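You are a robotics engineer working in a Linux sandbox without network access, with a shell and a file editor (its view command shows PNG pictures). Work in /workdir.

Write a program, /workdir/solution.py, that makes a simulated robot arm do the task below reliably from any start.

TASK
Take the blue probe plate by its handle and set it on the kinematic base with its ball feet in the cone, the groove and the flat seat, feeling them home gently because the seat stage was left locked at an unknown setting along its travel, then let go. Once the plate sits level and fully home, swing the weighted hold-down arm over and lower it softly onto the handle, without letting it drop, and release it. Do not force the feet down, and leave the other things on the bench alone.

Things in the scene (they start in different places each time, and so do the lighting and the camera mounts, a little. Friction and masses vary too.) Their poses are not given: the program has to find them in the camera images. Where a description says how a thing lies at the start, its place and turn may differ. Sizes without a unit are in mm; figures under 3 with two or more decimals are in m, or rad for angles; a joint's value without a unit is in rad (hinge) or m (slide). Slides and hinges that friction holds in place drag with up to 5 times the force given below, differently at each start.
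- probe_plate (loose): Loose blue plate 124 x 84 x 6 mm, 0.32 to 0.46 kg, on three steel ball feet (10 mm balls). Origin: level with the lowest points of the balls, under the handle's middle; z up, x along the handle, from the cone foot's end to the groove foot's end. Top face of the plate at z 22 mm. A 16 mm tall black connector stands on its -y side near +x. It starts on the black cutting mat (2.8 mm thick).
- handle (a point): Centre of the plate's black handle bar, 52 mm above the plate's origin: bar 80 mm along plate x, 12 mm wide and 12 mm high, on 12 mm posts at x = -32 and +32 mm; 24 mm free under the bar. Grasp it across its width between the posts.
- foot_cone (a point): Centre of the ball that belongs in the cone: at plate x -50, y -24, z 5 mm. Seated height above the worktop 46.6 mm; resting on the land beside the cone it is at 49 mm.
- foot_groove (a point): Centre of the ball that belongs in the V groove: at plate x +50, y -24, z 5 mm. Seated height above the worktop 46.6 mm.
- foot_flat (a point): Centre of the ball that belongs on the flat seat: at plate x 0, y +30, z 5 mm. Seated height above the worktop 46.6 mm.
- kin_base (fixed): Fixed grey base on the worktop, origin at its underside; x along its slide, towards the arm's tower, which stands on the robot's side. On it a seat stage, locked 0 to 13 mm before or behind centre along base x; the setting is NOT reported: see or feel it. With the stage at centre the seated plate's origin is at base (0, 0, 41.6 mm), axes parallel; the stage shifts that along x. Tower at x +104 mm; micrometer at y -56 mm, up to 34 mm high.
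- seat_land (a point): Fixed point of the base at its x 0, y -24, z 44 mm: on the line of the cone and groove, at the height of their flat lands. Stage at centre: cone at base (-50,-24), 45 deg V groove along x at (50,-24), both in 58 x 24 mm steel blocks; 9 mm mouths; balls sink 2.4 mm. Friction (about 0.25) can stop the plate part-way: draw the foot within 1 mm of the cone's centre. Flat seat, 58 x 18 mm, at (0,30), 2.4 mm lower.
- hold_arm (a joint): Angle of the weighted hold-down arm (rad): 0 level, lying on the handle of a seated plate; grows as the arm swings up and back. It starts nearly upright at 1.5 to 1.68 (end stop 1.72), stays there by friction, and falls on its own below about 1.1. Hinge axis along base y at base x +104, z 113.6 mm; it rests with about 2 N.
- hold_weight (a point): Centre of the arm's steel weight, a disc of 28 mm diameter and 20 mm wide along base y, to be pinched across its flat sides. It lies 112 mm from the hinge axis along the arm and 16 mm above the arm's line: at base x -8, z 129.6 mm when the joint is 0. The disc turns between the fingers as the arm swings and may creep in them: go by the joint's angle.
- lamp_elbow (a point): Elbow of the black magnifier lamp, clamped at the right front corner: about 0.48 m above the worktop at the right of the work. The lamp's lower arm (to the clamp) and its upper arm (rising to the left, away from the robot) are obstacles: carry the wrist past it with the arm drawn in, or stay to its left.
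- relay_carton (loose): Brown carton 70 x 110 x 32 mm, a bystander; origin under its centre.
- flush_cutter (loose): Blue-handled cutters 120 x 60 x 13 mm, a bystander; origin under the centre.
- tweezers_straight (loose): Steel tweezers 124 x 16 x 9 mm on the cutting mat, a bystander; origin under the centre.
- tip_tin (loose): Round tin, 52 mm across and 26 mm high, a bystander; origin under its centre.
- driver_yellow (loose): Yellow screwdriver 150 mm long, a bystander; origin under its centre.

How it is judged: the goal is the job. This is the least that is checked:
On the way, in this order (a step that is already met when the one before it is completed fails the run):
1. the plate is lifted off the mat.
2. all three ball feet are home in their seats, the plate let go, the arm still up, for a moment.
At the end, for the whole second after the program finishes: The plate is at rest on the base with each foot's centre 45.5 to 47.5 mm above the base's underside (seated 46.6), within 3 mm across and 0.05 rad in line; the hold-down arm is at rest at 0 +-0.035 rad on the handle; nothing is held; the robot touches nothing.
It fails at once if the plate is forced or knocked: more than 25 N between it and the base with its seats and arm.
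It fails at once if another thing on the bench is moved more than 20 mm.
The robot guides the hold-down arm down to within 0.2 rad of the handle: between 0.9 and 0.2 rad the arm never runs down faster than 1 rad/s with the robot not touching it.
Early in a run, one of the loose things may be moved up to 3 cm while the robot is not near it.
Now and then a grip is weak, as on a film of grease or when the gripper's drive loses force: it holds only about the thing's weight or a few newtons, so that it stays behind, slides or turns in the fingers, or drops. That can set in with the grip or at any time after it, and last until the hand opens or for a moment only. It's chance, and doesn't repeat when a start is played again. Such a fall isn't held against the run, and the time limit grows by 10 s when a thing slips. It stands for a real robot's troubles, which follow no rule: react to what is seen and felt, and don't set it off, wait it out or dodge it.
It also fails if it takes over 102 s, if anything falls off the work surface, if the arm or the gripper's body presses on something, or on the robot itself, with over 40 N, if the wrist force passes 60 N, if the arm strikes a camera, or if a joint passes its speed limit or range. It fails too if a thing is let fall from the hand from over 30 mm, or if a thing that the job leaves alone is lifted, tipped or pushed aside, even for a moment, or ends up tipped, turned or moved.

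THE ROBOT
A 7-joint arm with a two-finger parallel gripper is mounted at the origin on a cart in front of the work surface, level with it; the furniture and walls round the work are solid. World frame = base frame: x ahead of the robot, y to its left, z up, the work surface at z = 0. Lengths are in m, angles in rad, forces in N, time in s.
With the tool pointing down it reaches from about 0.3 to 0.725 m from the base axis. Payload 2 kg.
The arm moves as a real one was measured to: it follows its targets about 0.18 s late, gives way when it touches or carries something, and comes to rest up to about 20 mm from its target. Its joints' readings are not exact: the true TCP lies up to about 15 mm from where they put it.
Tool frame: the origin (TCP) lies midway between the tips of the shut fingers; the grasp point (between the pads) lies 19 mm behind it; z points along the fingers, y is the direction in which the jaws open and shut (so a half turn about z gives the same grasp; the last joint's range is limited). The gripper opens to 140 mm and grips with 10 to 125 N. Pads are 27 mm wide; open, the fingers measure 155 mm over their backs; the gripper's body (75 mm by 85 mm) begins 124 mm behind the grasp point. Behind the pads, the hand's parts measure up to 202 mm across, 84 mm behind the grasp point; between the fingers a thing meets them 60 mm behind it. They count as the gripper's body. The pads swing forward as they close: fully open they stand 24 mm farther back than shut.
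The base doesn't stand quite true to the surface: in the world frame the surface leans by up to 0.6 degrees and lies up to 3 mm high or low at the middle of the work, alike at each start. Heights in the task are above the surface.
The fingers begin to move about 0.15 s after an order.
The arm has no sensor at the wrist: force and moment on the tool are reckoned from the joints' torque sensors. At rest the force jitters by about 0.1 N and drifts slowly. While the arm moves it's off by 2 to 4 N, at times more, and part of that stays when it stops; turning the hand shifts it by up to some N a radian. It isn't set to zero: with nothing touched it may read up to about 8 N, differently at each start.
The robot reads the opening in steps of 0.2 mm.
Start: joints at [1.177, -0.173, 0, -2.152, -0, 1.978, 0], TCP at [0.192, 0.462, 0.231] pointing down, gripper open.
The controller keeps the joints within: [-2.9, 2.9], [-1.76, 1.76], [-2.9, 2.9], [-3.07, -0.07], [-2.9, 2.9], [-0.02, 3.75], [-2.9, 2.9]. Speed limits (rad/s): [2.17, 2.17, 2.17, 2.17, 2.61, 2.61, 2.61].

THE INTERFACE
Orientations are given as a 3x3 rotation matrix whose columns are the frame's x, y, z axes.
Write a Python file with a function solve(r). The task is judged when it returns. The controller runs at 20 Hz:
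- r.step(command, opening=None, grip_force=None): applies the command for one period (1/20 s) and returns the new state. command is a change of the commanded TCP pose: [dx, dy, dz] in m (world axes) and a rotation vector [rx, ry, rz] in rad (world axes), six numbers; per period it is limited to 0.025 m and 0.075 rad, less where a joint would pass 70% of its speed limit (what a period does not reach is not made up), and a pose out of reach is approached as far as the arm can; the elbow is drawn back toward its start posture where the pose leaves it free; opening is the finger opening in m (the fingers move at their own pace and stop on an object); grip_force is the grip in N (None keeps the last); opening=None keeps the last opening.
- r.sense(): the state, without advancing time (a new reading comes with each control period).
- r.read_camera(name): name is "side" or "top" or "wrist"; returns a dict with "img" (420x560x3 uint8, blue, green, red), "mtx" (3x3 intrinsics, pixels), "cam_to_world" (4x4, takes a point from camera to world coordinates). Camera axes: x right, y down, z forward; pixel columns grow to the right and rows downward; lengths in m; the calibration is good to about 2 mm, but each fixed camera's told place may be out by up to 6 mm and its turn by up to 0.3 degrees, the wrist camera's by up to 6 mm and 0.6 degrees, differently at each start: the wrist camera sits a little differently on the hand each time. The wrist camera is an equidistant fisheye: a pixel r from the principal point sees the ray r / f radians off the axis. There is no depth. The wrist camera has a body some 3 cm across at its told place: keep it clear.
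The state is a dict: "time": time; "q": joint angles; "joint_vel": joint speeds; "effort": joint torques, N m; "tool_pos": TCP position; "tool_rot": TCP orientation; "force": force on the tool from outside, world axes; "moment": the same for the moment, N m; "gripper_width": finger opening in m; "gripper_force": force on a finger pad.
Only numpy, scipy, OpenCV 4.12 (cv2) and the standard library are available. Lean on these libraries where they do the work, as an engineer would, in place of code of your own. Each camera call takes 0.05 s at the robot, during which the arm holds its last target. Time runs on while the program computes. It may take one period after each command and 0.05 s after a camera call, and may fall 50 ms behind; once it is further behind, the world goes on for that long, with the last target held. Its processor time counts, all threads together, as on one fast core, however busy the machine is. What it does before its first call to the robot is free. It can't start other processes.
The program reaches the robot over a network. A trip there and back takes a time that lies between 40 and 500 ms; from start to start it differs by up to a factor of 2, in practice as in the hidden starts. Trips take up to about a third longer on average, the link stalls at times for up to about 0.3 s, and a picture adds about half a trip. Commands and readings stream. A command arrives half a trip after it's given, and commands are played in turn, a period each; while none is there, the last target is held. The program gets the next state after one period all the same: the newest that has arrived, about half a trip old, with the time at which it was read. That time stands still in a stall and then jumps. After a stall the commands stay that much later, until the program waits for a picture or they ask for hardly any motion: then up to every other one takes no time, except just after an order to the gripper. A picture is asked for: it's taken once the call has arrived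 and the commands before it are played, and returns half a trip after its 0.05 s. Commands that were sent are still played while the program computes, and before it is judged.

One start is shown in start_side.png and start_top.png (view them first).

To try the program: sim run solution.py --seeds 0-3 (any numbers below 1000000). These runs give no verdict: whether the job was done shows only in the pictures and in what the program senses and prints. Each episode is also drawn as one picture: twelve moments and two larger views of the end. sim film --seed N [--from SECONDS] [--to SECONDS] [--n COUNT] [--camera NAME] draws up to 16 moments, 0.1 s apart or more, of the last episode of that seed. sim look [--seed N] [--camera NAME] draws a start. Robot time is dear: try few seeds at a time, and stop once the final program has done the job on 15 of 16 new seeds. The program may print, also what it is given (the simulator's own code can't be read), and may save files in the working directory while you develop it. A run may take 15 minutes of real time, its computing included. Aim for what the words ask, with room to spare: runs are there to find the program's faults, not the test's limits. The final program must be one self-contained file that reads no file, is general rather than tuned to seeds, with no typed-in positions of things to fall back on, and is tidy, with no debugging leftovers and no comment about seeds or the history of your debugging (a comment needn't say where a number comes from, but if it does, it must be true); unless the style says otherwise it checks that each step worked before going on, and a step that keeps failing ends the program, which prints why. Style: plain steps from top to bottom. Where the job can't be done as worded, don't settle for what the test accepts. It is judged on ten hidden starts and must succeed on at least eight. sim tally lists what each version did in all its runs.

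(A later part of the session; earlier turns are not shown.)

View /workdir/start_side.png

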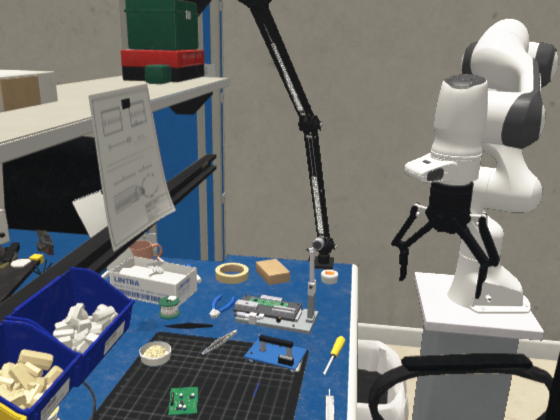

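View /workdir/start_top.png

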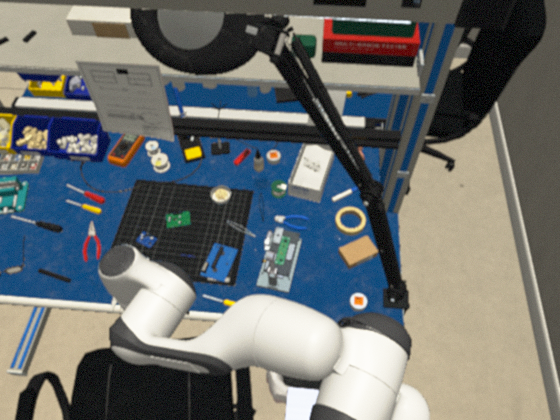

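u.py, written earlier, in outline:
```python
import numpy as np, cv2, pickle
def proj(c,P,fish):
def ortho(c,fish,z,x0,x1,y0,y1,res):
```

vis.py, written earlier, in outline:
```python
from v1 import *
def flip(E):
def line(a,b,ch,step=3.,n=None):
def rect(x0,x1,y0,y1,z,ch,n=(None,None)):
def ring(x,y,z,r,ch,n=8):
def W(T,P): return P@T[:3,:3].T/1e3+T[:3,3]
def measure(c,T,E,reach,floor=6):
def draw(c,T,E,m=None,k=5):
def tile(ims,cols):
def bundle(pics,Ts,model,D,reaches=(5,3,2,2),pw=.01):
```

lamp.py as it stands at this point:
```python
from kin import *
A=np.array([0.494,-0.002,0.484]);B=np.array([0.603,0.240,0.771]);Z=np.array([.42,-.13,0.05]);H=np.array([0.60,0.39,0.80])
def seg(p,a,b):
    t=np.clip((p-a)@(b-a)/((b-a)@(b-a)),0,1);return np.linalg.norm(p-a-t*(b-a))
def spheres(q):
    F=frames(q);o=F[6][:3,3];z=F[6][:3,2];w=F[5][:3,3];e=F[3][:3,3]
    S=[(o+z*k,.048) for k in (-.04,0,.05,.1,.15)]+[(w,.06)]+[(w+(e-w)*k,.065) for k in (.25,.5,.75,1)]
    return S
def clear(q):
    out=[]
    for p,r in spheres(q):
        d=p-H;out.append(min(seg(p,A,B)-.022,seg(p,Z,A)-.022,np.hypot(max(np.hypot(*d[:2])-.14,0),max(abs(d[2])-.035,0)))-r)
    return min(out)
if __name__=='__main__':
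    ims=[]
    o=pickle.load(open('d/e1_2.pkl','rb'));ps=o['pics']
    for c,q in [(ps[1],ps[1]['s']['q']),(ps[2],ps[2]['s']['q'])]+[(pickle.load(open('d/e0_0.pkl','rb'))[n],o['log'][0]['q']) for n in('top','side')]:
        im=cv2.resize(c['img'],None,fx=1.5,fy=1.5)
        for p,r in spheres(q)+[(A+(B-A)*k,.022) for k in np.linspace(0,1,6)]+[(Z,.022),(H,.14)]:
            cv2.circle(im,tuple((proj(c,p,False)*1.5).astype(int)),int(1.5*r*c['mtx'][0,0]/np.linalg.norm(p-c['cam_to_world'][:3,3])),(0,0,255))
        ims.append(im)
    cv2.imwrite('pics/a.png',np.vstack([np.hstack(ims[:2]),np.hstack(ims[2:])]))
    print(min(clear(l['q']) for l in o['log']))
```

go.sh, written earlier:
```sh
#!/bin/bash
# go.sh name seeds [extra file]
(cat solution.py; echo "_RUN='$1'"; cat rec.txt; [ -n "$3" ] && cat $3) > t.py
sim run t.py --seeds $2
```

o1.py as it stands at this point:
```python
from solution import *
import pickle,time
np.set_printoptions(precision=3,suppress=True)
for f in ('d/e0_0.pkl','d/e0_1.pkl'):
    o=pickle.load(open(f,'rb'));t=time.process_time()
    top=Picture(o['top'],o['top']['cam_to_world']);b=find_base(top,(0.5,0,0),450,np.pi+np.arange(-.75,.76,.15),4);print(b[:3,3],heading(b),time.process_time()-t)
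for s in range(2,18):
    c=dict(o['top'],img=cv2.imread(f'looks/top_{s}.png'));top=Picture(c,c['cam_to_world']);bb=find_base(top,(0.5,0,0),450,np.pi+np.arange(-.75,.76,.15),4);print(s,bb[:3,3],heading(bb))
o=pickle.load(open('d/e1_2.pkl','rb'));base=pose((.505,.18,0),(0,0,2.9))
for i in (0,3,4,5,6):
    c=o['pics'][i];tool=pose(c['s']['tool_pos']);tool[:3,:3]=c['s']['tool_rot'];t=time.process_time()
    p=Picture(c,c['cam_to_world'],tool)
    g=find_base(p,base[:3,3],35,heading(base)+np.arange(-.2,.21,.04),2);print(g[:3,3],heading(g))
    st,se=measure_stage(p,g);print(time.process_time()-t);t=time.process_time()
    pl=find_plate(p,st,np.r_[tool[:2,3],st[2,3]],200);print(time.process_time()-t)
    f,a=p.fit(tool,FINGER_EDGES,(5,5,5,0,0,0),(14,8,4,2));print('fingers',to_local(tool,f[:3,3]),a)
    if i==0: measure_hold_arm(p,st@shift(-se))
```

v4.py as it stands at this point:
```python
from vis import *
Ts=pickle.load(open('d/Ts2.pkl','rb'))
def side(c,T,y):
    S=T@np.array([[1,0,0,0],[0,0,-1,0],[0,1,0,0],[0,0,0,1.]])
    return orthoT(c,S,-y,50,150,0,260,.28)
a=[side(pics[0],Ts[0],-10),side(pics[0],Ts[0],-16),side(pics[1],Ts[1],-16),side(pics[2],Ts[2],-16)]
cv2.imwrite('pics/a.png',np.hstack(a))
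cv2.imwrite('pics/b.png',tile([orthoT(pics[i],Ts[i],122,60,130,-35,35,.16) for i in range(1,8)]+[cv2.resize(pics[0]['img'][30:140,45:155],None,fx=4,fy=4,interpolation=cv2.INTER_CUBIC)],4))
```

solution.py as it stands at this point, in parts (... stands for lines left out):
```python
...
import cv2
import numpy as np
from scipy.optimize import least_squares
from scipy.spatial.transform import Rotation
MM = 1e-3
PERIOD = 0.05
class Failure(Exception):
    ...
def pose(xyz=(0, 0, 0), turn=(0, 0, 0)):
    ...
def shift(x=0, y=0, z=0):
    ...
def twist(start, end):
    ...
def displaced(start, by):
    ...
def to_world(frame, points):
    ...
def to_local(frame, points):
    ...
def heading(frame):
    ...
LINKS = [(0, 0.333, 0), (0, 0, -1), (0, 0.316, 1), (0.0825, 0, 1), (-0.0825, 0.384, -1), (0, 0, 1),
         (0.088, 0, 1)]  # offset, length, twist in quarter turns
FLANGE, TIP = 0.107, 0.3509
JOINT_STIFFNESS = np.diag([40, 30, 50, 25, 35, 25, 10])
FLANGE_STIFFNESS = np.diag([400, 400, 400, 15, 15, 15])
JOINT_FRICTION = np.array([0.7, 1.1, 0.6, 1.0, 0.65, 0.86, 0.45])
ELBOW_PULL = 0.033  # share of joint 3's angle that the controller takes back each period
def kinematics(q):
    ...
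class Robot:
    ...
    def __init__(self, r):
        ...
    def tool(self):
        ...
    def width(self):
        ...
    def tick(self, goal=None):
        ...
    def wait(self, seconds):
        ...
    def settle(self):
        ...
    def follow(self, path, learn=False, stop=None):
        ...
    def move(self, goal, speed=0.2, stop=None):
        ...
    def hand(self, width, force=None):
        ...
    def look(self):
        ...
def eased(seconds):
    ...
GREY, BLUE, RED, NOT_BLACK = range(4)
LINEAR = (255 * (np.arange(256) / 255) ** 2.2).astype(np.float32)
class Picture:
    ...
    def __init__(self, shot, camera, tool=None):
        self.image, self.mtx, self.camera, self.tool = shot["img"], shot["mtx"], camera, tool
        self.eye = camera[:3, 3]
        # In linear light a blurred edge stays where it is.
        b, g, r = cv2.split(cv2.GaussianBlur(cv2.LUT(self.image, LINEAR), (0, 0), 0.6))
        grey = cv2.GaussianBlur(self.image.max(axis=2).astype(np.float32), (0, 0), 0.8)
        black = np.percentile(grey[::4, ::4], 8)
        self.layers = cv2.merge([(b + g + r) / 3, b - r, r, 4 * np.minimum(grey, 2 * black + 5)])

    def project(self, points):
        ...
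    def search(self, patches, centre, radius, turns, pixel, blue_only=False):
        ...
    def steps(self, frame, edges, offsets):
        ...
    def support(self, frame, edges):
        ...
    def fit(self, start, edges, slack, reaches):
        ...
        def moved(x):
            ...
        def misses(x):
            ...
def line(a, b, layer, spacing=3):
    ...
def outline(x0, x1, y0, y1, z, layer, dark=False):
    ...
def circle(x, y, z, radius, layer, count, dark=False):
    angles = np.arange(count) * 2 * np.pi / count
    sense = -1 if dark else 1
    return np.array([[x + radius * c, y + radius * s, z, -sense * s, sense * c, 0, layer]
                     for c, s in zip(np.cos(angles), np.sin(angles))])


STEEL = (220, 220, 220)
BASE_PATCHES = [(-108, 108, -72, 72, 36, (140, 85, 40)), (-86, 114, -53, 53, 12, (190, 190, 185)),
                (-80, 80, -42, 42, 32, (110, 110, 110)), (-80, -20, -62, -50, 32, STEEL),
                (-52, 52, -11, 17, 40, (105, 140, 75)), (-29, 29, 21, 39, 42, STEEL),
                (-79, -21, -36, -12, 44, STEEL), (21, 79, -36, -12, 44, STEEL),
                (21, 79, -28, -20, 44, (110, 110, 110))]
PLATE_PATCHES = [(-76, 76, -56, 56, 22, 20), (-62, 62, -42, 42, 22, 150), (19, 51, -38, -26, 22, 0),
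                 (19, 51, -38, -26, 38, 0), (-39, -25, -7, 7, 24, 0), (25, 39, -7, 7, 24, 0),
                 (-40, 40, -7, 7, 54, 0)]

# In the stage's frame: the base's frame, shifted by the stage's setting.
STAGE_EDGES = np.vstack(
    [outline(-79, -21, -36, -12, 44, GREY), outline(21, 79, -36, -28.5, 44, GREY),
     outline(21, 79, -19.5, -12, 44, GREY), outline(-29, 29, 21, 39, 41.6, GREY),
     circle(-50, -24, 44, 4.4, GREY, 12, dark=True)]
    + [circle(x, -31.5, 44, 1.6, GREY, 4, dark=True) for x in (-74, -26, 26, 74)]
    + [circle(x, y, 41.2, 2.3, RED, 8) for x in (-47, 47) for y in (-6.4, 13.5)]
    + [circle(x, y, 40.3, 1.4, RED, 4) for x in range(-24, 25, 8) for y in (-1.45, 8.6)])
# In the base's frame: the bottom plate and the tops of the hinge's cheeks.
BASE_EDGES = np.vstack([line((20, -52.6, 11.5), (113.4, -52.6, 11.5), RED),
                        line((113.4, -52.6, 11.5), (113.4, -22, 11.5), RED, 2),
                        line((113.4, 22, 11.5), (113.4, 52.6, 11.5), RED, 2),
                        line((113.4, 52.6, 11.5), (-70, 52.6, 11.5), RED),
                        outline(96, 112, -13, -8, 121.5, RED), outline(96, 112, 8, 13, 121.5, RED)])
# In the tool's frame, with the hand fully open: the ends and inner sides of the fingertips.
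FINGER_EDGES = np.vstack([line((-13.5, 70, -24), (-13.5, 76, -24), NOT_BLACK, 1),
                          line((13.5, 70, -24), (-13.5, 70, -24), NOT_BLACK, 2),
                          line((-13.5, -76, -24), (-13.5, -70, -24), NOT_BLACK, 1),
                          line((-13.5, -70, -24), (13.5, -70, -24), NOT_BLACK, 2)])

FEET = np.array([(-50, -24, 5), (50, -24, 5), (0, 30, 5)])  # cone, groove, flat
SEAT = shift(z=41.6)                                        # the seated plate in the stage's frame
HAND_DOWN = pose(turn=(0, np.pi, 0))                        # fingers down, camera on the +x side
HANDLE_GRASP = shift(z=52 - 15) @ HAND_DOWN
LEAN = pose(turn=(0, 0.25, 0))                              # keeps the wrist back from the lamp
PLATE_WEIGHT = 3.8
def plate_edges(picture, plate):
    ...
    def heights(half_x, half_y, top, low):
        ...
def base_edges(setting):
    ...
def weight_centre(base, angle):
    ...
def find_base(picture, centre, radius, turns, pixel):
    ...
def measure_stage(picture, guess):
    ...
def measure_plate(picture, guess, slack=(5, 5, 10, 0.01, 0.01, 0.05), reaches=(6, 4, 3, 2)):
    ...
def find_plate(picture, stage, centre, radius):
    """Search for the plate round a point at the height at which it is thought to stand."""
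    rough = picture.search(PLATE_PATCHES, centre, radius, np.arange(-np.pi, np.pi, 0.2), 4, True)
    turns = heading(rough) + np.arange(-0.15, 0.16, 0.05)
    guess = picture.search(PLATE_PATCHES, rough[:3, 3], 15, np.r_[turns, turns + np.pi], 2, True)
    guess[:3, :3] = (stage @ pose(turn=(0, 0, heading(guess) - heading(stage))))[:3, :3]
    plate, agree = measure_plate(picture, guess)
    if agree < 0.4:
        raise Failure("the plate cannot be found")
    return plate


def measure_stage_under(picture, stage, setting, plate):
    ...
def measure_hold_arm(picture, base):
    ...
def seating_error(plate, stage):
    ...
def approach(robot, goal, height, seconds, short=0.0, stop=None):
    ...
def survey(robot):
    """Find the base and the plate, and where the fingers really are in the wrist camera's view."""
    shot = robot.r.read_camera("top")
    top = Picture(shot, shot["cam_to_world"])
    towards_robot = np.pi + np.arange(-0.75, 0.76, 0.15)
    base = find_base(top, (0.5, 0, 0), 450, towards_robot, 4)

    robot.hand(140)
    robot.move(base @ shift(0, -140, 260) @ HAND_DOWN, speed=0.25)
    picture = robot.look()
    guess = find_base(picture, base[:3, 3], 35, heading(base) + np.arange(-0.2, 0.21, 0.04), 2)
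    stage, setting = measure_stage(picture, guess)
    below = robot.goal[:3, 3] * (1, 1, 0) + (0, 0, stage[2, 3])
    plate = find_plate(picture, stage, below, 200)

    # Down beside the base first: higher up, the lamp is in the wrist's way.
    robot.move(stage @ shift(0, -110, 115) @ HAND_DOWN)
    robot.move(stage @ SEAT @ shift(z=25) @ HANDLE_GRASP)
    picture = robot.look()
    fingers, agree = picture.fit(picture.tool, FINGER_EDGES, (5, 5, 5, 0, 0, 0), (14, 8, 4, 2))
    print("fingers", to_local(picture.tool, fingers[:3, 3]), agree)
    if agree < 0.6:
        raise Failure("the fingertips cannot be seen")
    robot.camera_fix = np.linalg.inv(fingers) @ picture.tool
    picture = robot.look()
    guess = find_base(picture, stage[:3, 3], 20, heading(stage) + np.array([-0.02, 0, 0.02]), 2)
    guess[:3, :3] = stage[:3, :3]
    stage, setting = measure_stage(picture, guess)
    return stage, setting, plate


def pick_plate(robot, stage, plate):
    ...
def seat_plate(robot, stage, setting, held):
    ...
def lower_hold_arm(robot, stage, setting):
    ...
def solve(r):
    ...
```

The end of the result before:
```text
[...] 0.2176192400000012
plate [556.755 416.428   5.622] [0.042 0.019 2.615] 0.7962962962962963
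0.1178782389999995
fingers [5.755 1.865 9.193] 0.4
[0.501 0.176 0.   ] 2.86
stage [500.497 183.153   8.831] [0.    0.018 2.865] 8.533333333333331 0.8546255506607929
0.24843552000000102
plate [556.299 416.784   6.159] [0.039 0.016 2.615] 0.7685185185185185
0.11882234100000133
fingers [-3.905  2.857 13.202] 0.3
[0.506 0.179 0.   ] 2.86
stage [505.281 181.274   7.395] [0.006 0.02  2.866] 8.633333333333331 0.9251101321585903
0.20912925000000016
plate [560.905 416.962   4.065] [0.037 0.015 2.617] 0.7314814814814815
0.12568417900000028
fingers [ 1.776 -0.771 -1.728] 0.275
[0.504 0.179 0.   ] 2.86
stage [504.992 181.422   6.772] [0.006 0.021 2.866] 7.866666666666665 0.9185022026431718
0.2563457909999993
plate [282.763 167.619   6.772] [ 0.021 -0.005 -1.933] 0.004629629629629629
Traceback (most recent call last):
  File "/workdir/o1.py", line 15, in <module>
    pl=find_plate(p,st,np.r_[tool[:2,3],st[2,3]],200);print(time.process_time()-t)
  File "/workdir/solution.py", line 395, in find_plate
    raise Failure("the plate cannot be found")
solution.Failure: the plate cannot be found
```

```bash
cd /workdir; python3 - <<'E'
s=open('solution.py').read()
a=s.index('FINGER_EDGES =');b=s.index('FEET =')
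s=s[:a]+'''FINGER_EDGES = np.vstack([line((-13.5, 76, -24), (-13.5, 70, -24), NOT_BLACK, 1),
                          line((-13.5, 70, -24), (13.5, 70, -24), NOT_BLACK, 2),
                          line((-13.5, -70, -24), (-13.5, -76, -24), NOT_BLACK, 1),
                          line((13.5, -70, -24), (-13.5, -70, -24), NOT_BLACK, 2)])

'''+s[b:]
open('solution.py','w').write(s)
E
cat > o2.py <<'E'
from solution import *
import pickle,time
np.set_printoptions(precision=3,suppress=True)
o=pickle.load(open('d/e1_2.pkl','rb'))
for i in (0,3,4,5,6):
    c=o['pics'][i];tool=pose(c['s']['tool_pos']);tool[:3,:3]=c['s']['tool_rot']
    p=Picture(c,c['cam_to_world'],tool)
    f,a=p.fit(tool,FINGER_EDGES,(5,5,5,0,0,0),(14,8,4,2));print('fingers',to_local(tool,f[:3,3]),a)
E
python3 o2.py
```

```text
fingers [ 3.954  0.086 -3.862] 0.7
fingers [8.093 1.434 2.614] 0.675
fingers [1.093 2.363 6.229] 0.55
fingers [ 3.426 -0.514 -5.458] 0.725
fingers [ 2.222 -0.627 -6.023] 0.875
```

```bash
cd /workdir; cat > o2.py <<'E'
from solution import *
import pickle,time
np.set_printoptions(precision=3,suppress=True)
o=pickle.load(open('d/e1_2.pkl','rb'));ims=[]
for i in (0,3,4,5,6):
    c=o['pics'][i];tool=pose(c['s']['tool_pos']);tool[:3,:3]=c['s']['tool_rot']
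    p=Picture(c,c['cam_to_world'],tool)
    f,a=p.fit(tool,FINGER_EDGES,(5,5,5,0,0,0),(14,8,4,2));print('fingers',to_local(tool,f[:3,3]),a,np.percentile(c['img'].max(2),8))
    im=cv2.cvtColor(cv2.resize(p.layers[225:295,165:445,3].astype(np.uint8),None,fx=4,fy=4,interpolation=cv2.INTER_CUBIC),cv2.COLOR_GRAY2BGR)
    for u in p.project(to_world(f,FINGER_EDGES[:,:3])): cv2.circle(im,np.int32((u-(165,225)+.5)*4),1,(0,0,255),-1)
    ims.append(im)
cv2.imwrite('pics/a.png',np.vstack(ims))
E
python3 o2.py
```

View /workdir/pics/a.png

```text
fingers [ 3.954  0.086 -3.862] 0.7 31.0
fingers [8.093 1.434 2.614] 0.675 32.0
fingers [1.093 2.363 6.229] 0.55 31.0
fingers [ 3.426 -0.514 -5.458] 0.725 32.0
fingers [ 2.222 -0.627 -6.023] 0.875 32.0
```

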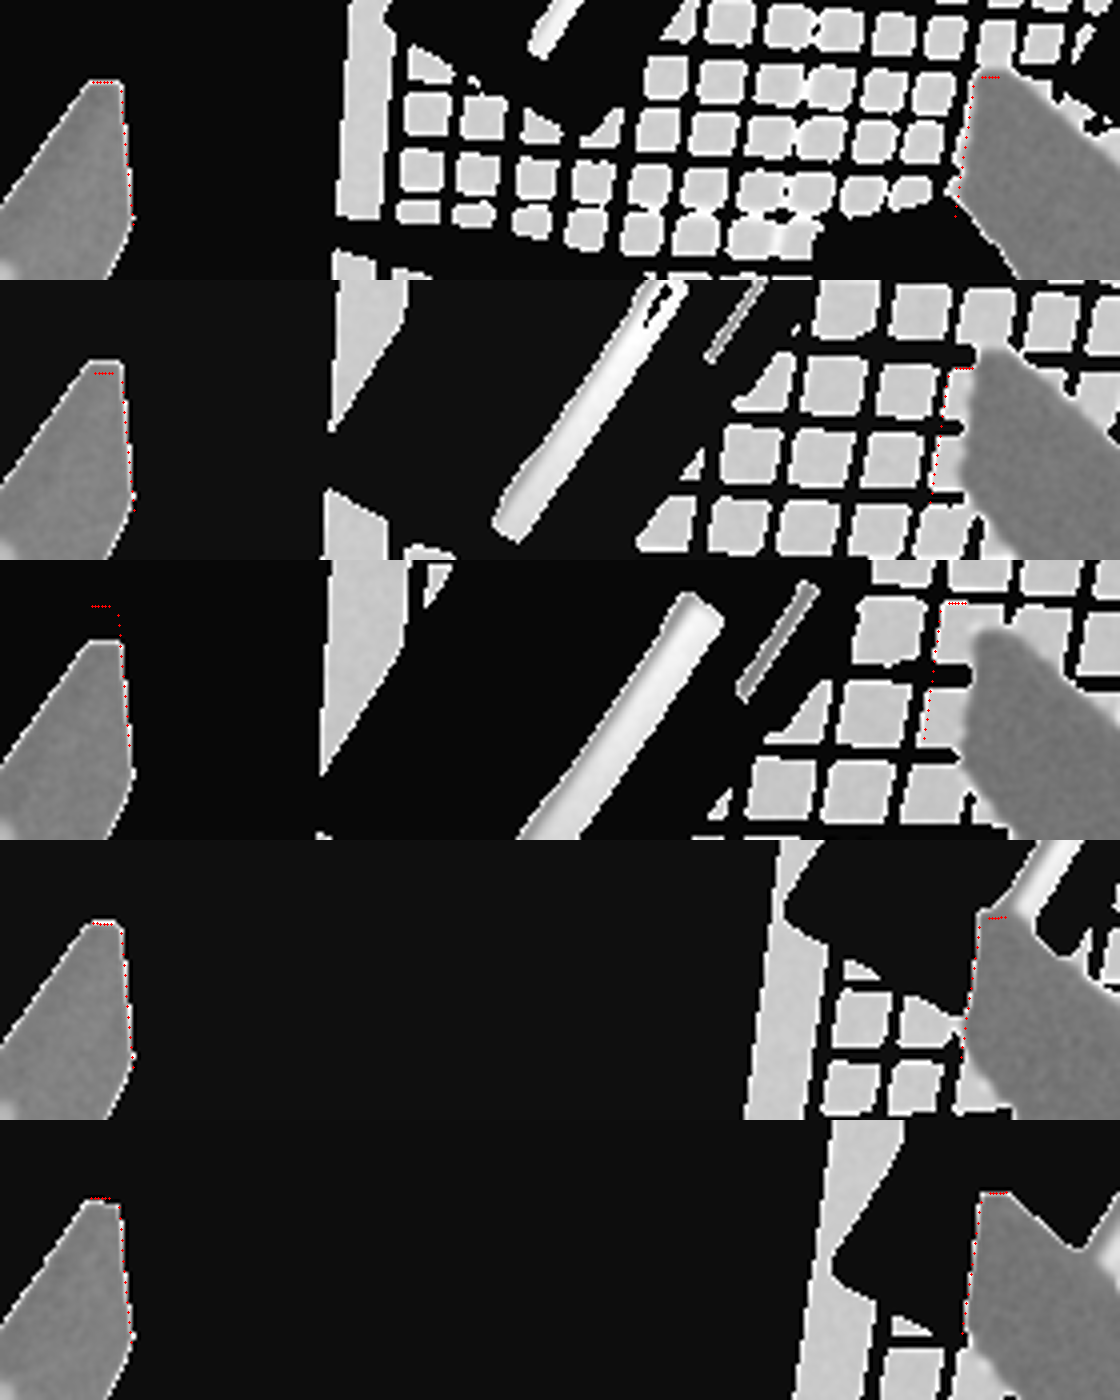

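```bash
cd /workdir; python3 - <<'E'
s=open('solution.py').read()
a=s.index('# In the tool\'s frame, with');b=s.index('FEET =')
s=s[:a]+'''# In the tool's frame, with the hand fully open: the outlines of the two fingertips.
FINGERTIP = np.array([(-12, 77, -50), (-12, 76.5, -24), (-12, 70, -24), (12, 70, -24), (12, 70, -50)])
FINGER_EDGES = np.vstack([line(a, b, NOT_BLACK, 2) for corners in (FINGERTIP, FINGERTIP[::-1] * (1, -1, 1))
                          for a, b in zip(corners, corners[1:])])

'''+s[b:]
s=s.replace("4 * np.minimum(grey, 2 * black + 5)","4 * np.minimum(grey, 1.5 * black)")
open('solution.py','w').write(s)
E
python3 o2.py
```

View /workdir/pics/a.png

```text
fingers [ 1.862 -0.163 -5.947] 0.5609756097560976 31.0
fingers [ 1.583 -0.45  -5.396] 0.6097560975609756 32.0
fingers [ 1.514 -0.632 -5.985] 0.6341463414634146 31.0
fingers [ 1.8   -0.437 -6.494] 0.6585365853658537 32.0
fingers [ 1.88  -0.576 -6.87 ] 0.5609756097560976 32.0
```

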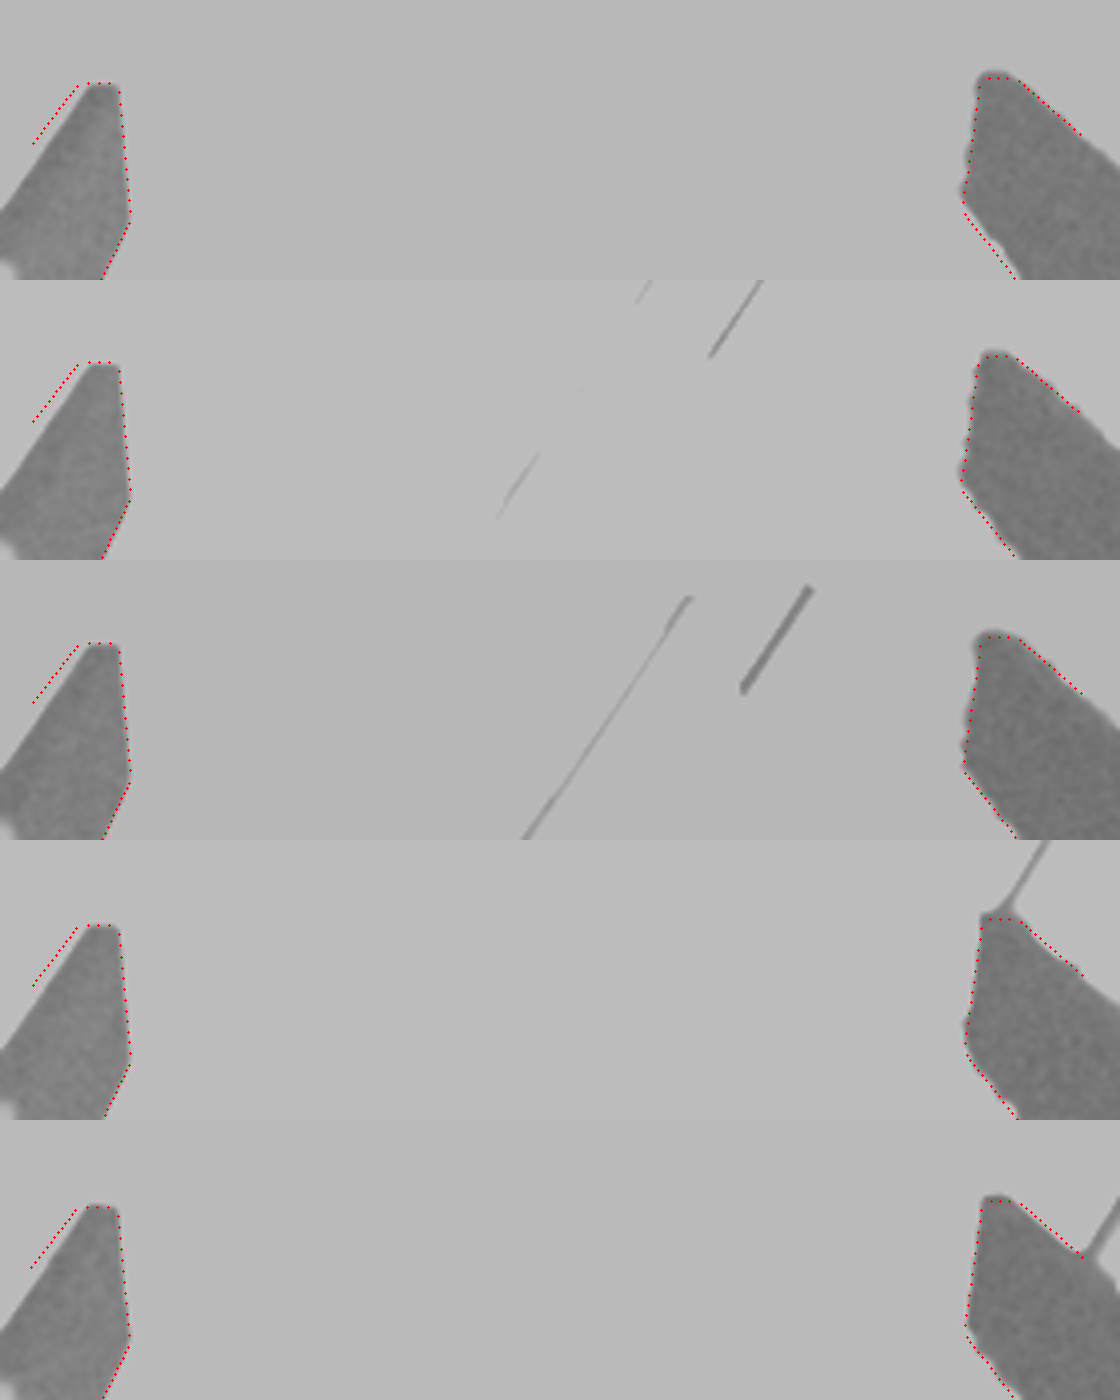

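```bash
cd /workdir; python3 - <<'E'
s=open('solution.py').read()
s=s.replace("FINGERTIP = np.array([(-12, 77, -50), (-12, 76.5, -24), (-12, 70, -24), (12, 70, -24), (12, 70, -50)])","FINGERTIP = np.array([(-11.5, 75.8, -50), (-11.5, 75.8, -24), (-11.5, 70.6, -24), (11.5, 70.6, -24),\n                      (11.5, 70.6, -50)])")
s=s.replace("(5, 5, 5, 0, 0, 0), (14","(5, 5, 5, 0, 0, 0.005), (14").replace("robot.camera_fix = np.linalg.inv(fingers) @ picture.tool","robot.camera_fix = shift(*-to_local(picture.tool, fingers[:3, 3]))").replace("if agree < 0.6:\n        raise Failure(\"the fingertips","if agree < 0.4:\n        raise Failure(\"the fingertips")
open('solution.py','w').write(s)
E
sed -i 's/(5,5,5,0,0,0)/(5,5,5,0,0,.005)/' o2.py; python3 o2.py; ./go.sh a 0
```

```text
fingers [ 2.093 -0.105 -3.715] 0.7682926829268293 31.0
fingers [ 1.828 -0.482 -3.54 ] 0.6951219512195121 32.0
fingers [ 1.749 -0.519 -3.616] 0.6585365853658537 31.0
fingers [ 2.023 -0.597 -4.736] 0.6829268292682927 32.0
fingers [ 1.943 -0.694 -5.186] 0.7317073170731707 32.0
seed 0: ran (49.53 s, 0.32 s of it while the program computed)
  peaks (forces smoothed over 0.04 s; joint_speed as a share of its limit): {'wrist_N': 12.07, 'joint_speed': 0.36}
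  printed:
    4.0 [2] stage [504.637 179.984   8.758] [0.008 0.018 2.864] 8.267 0.879
    4.0 [2] plate [560.633 414.612   3.535] [0.045 0.019 2.613] 0.866
    7.1 [3] fingers [ 1.964 -0.746 -4.545] 0.902
    7.6 [4] stage [505.538 179.037   2.029] [0.006 0.018 2.865] 8.133 0.952
    10.4 [5] plate [552.688 415.956   1.295] [0.042 0.009 2.614] 0.801
    13.1 [5] grasp miss [ 0.72  -0.019  2.688 -0.552 -0.977  2.513]
    13.9 [5] width 10.600 39.795
    18.0 [6] plate [503.992 179.227  65.861] [0.027 0.039 2.862] 0.454
    18.0 [6] stage under [505.455 179.147   1.244] [0.007 0.018 2.865] 0.825
    21.8 [6] feet [[-0.19, 0.33, -1.23], [-0.19, 0.41, -1.25], [-0.23, 0.37, -1.21]]
    22.9 [7] feet [[0.82, -0.06, -2.31], [0.82, 0.16, -2.15], [0.7, 0.05, -2.16]]
    26.0 [8] feet [[0.49, -0.03, -2.44], [0.49, 0.1, -2.24], [0.42, 0.03, -2.35]]
    28.1 [9] plate [505.4   176.62   39.788] [0.054 0.029 2.864] 0.782
    28.1 [9] stage under [505.457 178.957   1.81 ] [0.007 0.019 2.865] 0.881
    28.1 [9] feet [[-1.28, 2.35, -4.32], [-1.29, 2.29, -5.26], [-1.23, 2.26, -2.26]]
    31.3 [10] plate [504.402 173.971  34.754] [0.037 0.054 2.868] 0.792
    31.3 [10] stage under [502.492 179.192   4.353] [0.005 0.013 2.863] 0.892
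    31.4 [10] arm 1.668 0.430227
    37.4 [12] width 19.600 23.415
    48.1 [16] plate [503.915 175.77   36.314] [0.046 0.066 2.872] 0.611
    48.1 [16] stage under [503.153 180.129   3.207] [0.006 0.015 2.864] 0.877
    48.1 [16] feet [[-1.98, 3.62, -6.98], [-2.11, 4.36, -12.05], [-2.34, 3.95, -7.36]]
    48.2 [16] arm 1.604 0.16897506
    saved a_60994
seed 0 drawn, picture: /workdir/pics/film_4_0.png
1 run
```

View /workdir/pics/film_4_0.png

```bash
cd /workdir; cat > show.py <<'E'
from solution import *
import pickle,sys,glob
from u import plot
from vis import tile
import lamp
np.set_printoptions(precision=3,suppress=True,linewidth=200)
def load(n): return pickle.load(open(glob.glob('d/*%s*.pkl'%n)[0],'rb'))
G=lambda k,L:np.array([l[k] for l in L])
def T_(l):
    T=pose(l['tool_pos']);T[:3,:3]=l['tool_rot'];return T
MOUNT=None
def picture(o,i):
    c=o['pics'][i];m=np.linalg.inv(T_(o['log'][0]))@o['pics'][0]['cam_to_world'];tool=c['cam_to_world']@np.linalg.inv(m)
    return Picture(c,tool@c['fix']@m,tool)
def curves(o,t0=0,t1=999,fn='pics/b.png',clip=8):
    L=[l for l in o['log'] if t0<=l['time']<=t1];t=G('time',L)
    e=np.array([twist(l['goal'],T_(l)) for l in L])*1e3
    plot(fn,t,[('pos-goal',np.clip(e[:,:3],-clip,clip)),('rot-goal',np.clip(e[:,3:],-15,15)),('z',G('tool_pos',L)[:,2]*1e3),('F',G('force',L)),('want',G('want',L)),('trim',G('trim',L)),('w,gf',np.c_[np.minimum(G('gripper_width',L)*1e3,50),G('gripper_force',L)])],H=160)
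if __name__=='__main__':
    o=load(sys.argv[1]);ims=[]
    for i,c in enumerate(o['pics'][2:],2):
        im=c['img'].copy();cv2.putText(im,'%d t=%.1f'%(i,c['t']),(5,20),0,.7,(0,0,255),2);ims.append(im)
    cv2.imwrite('pics/a.png',tile(ims,4));curves(o,*map(float,sys.argv[2:4]))
    print('lamp',min(lamp.clear(l['q']) for l in o['log']))
E
python3 show.py a_ 10 48
```

View /workdir/pics/a.png

View /workdir/pics/b.png

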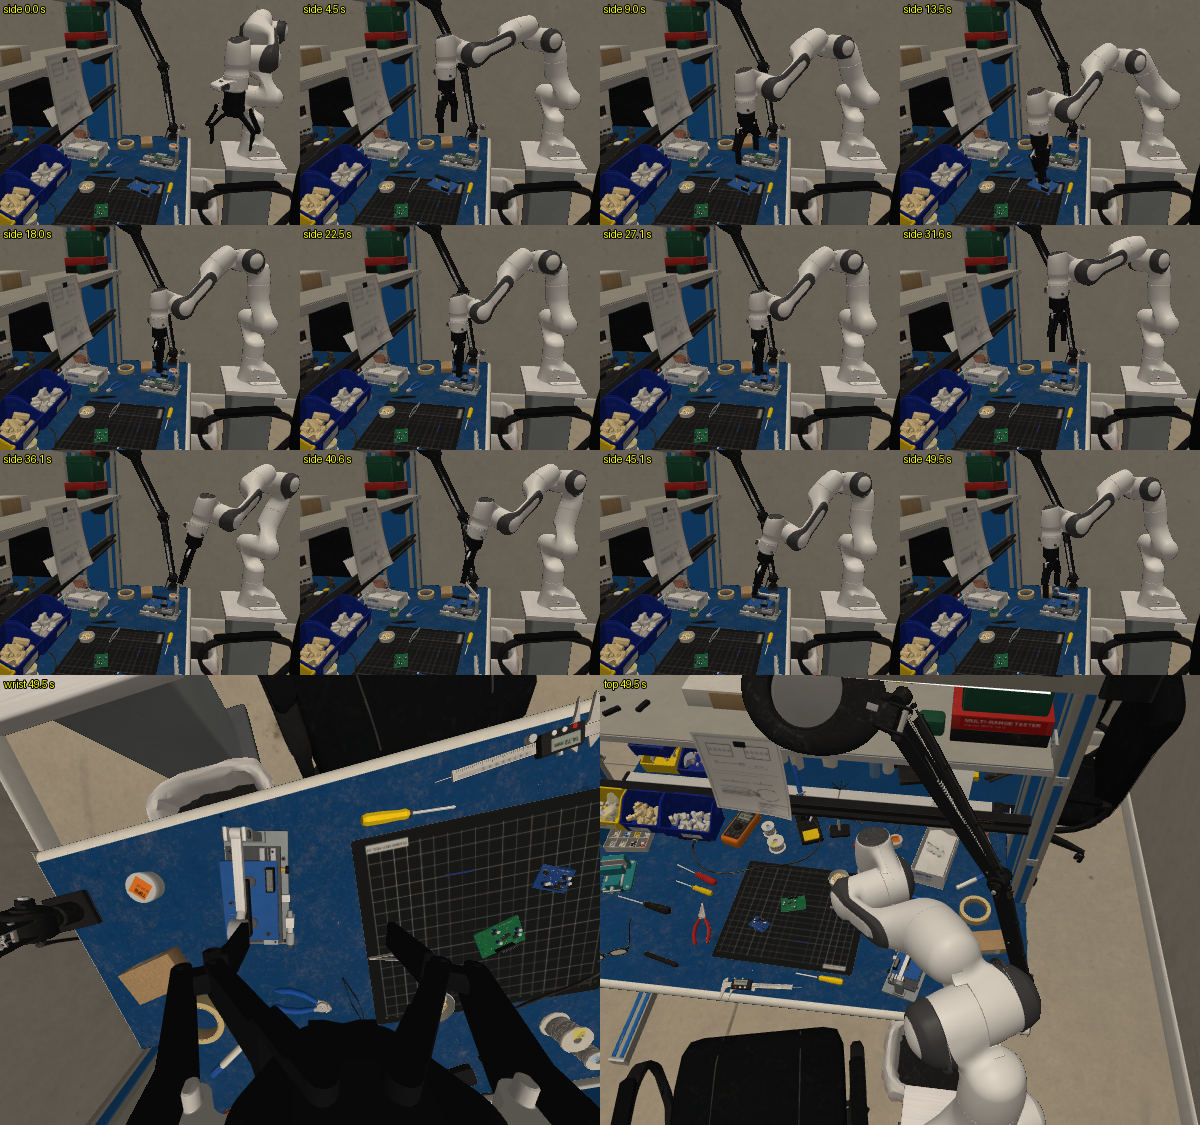

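```text
lamp 0.057623393999309894
```

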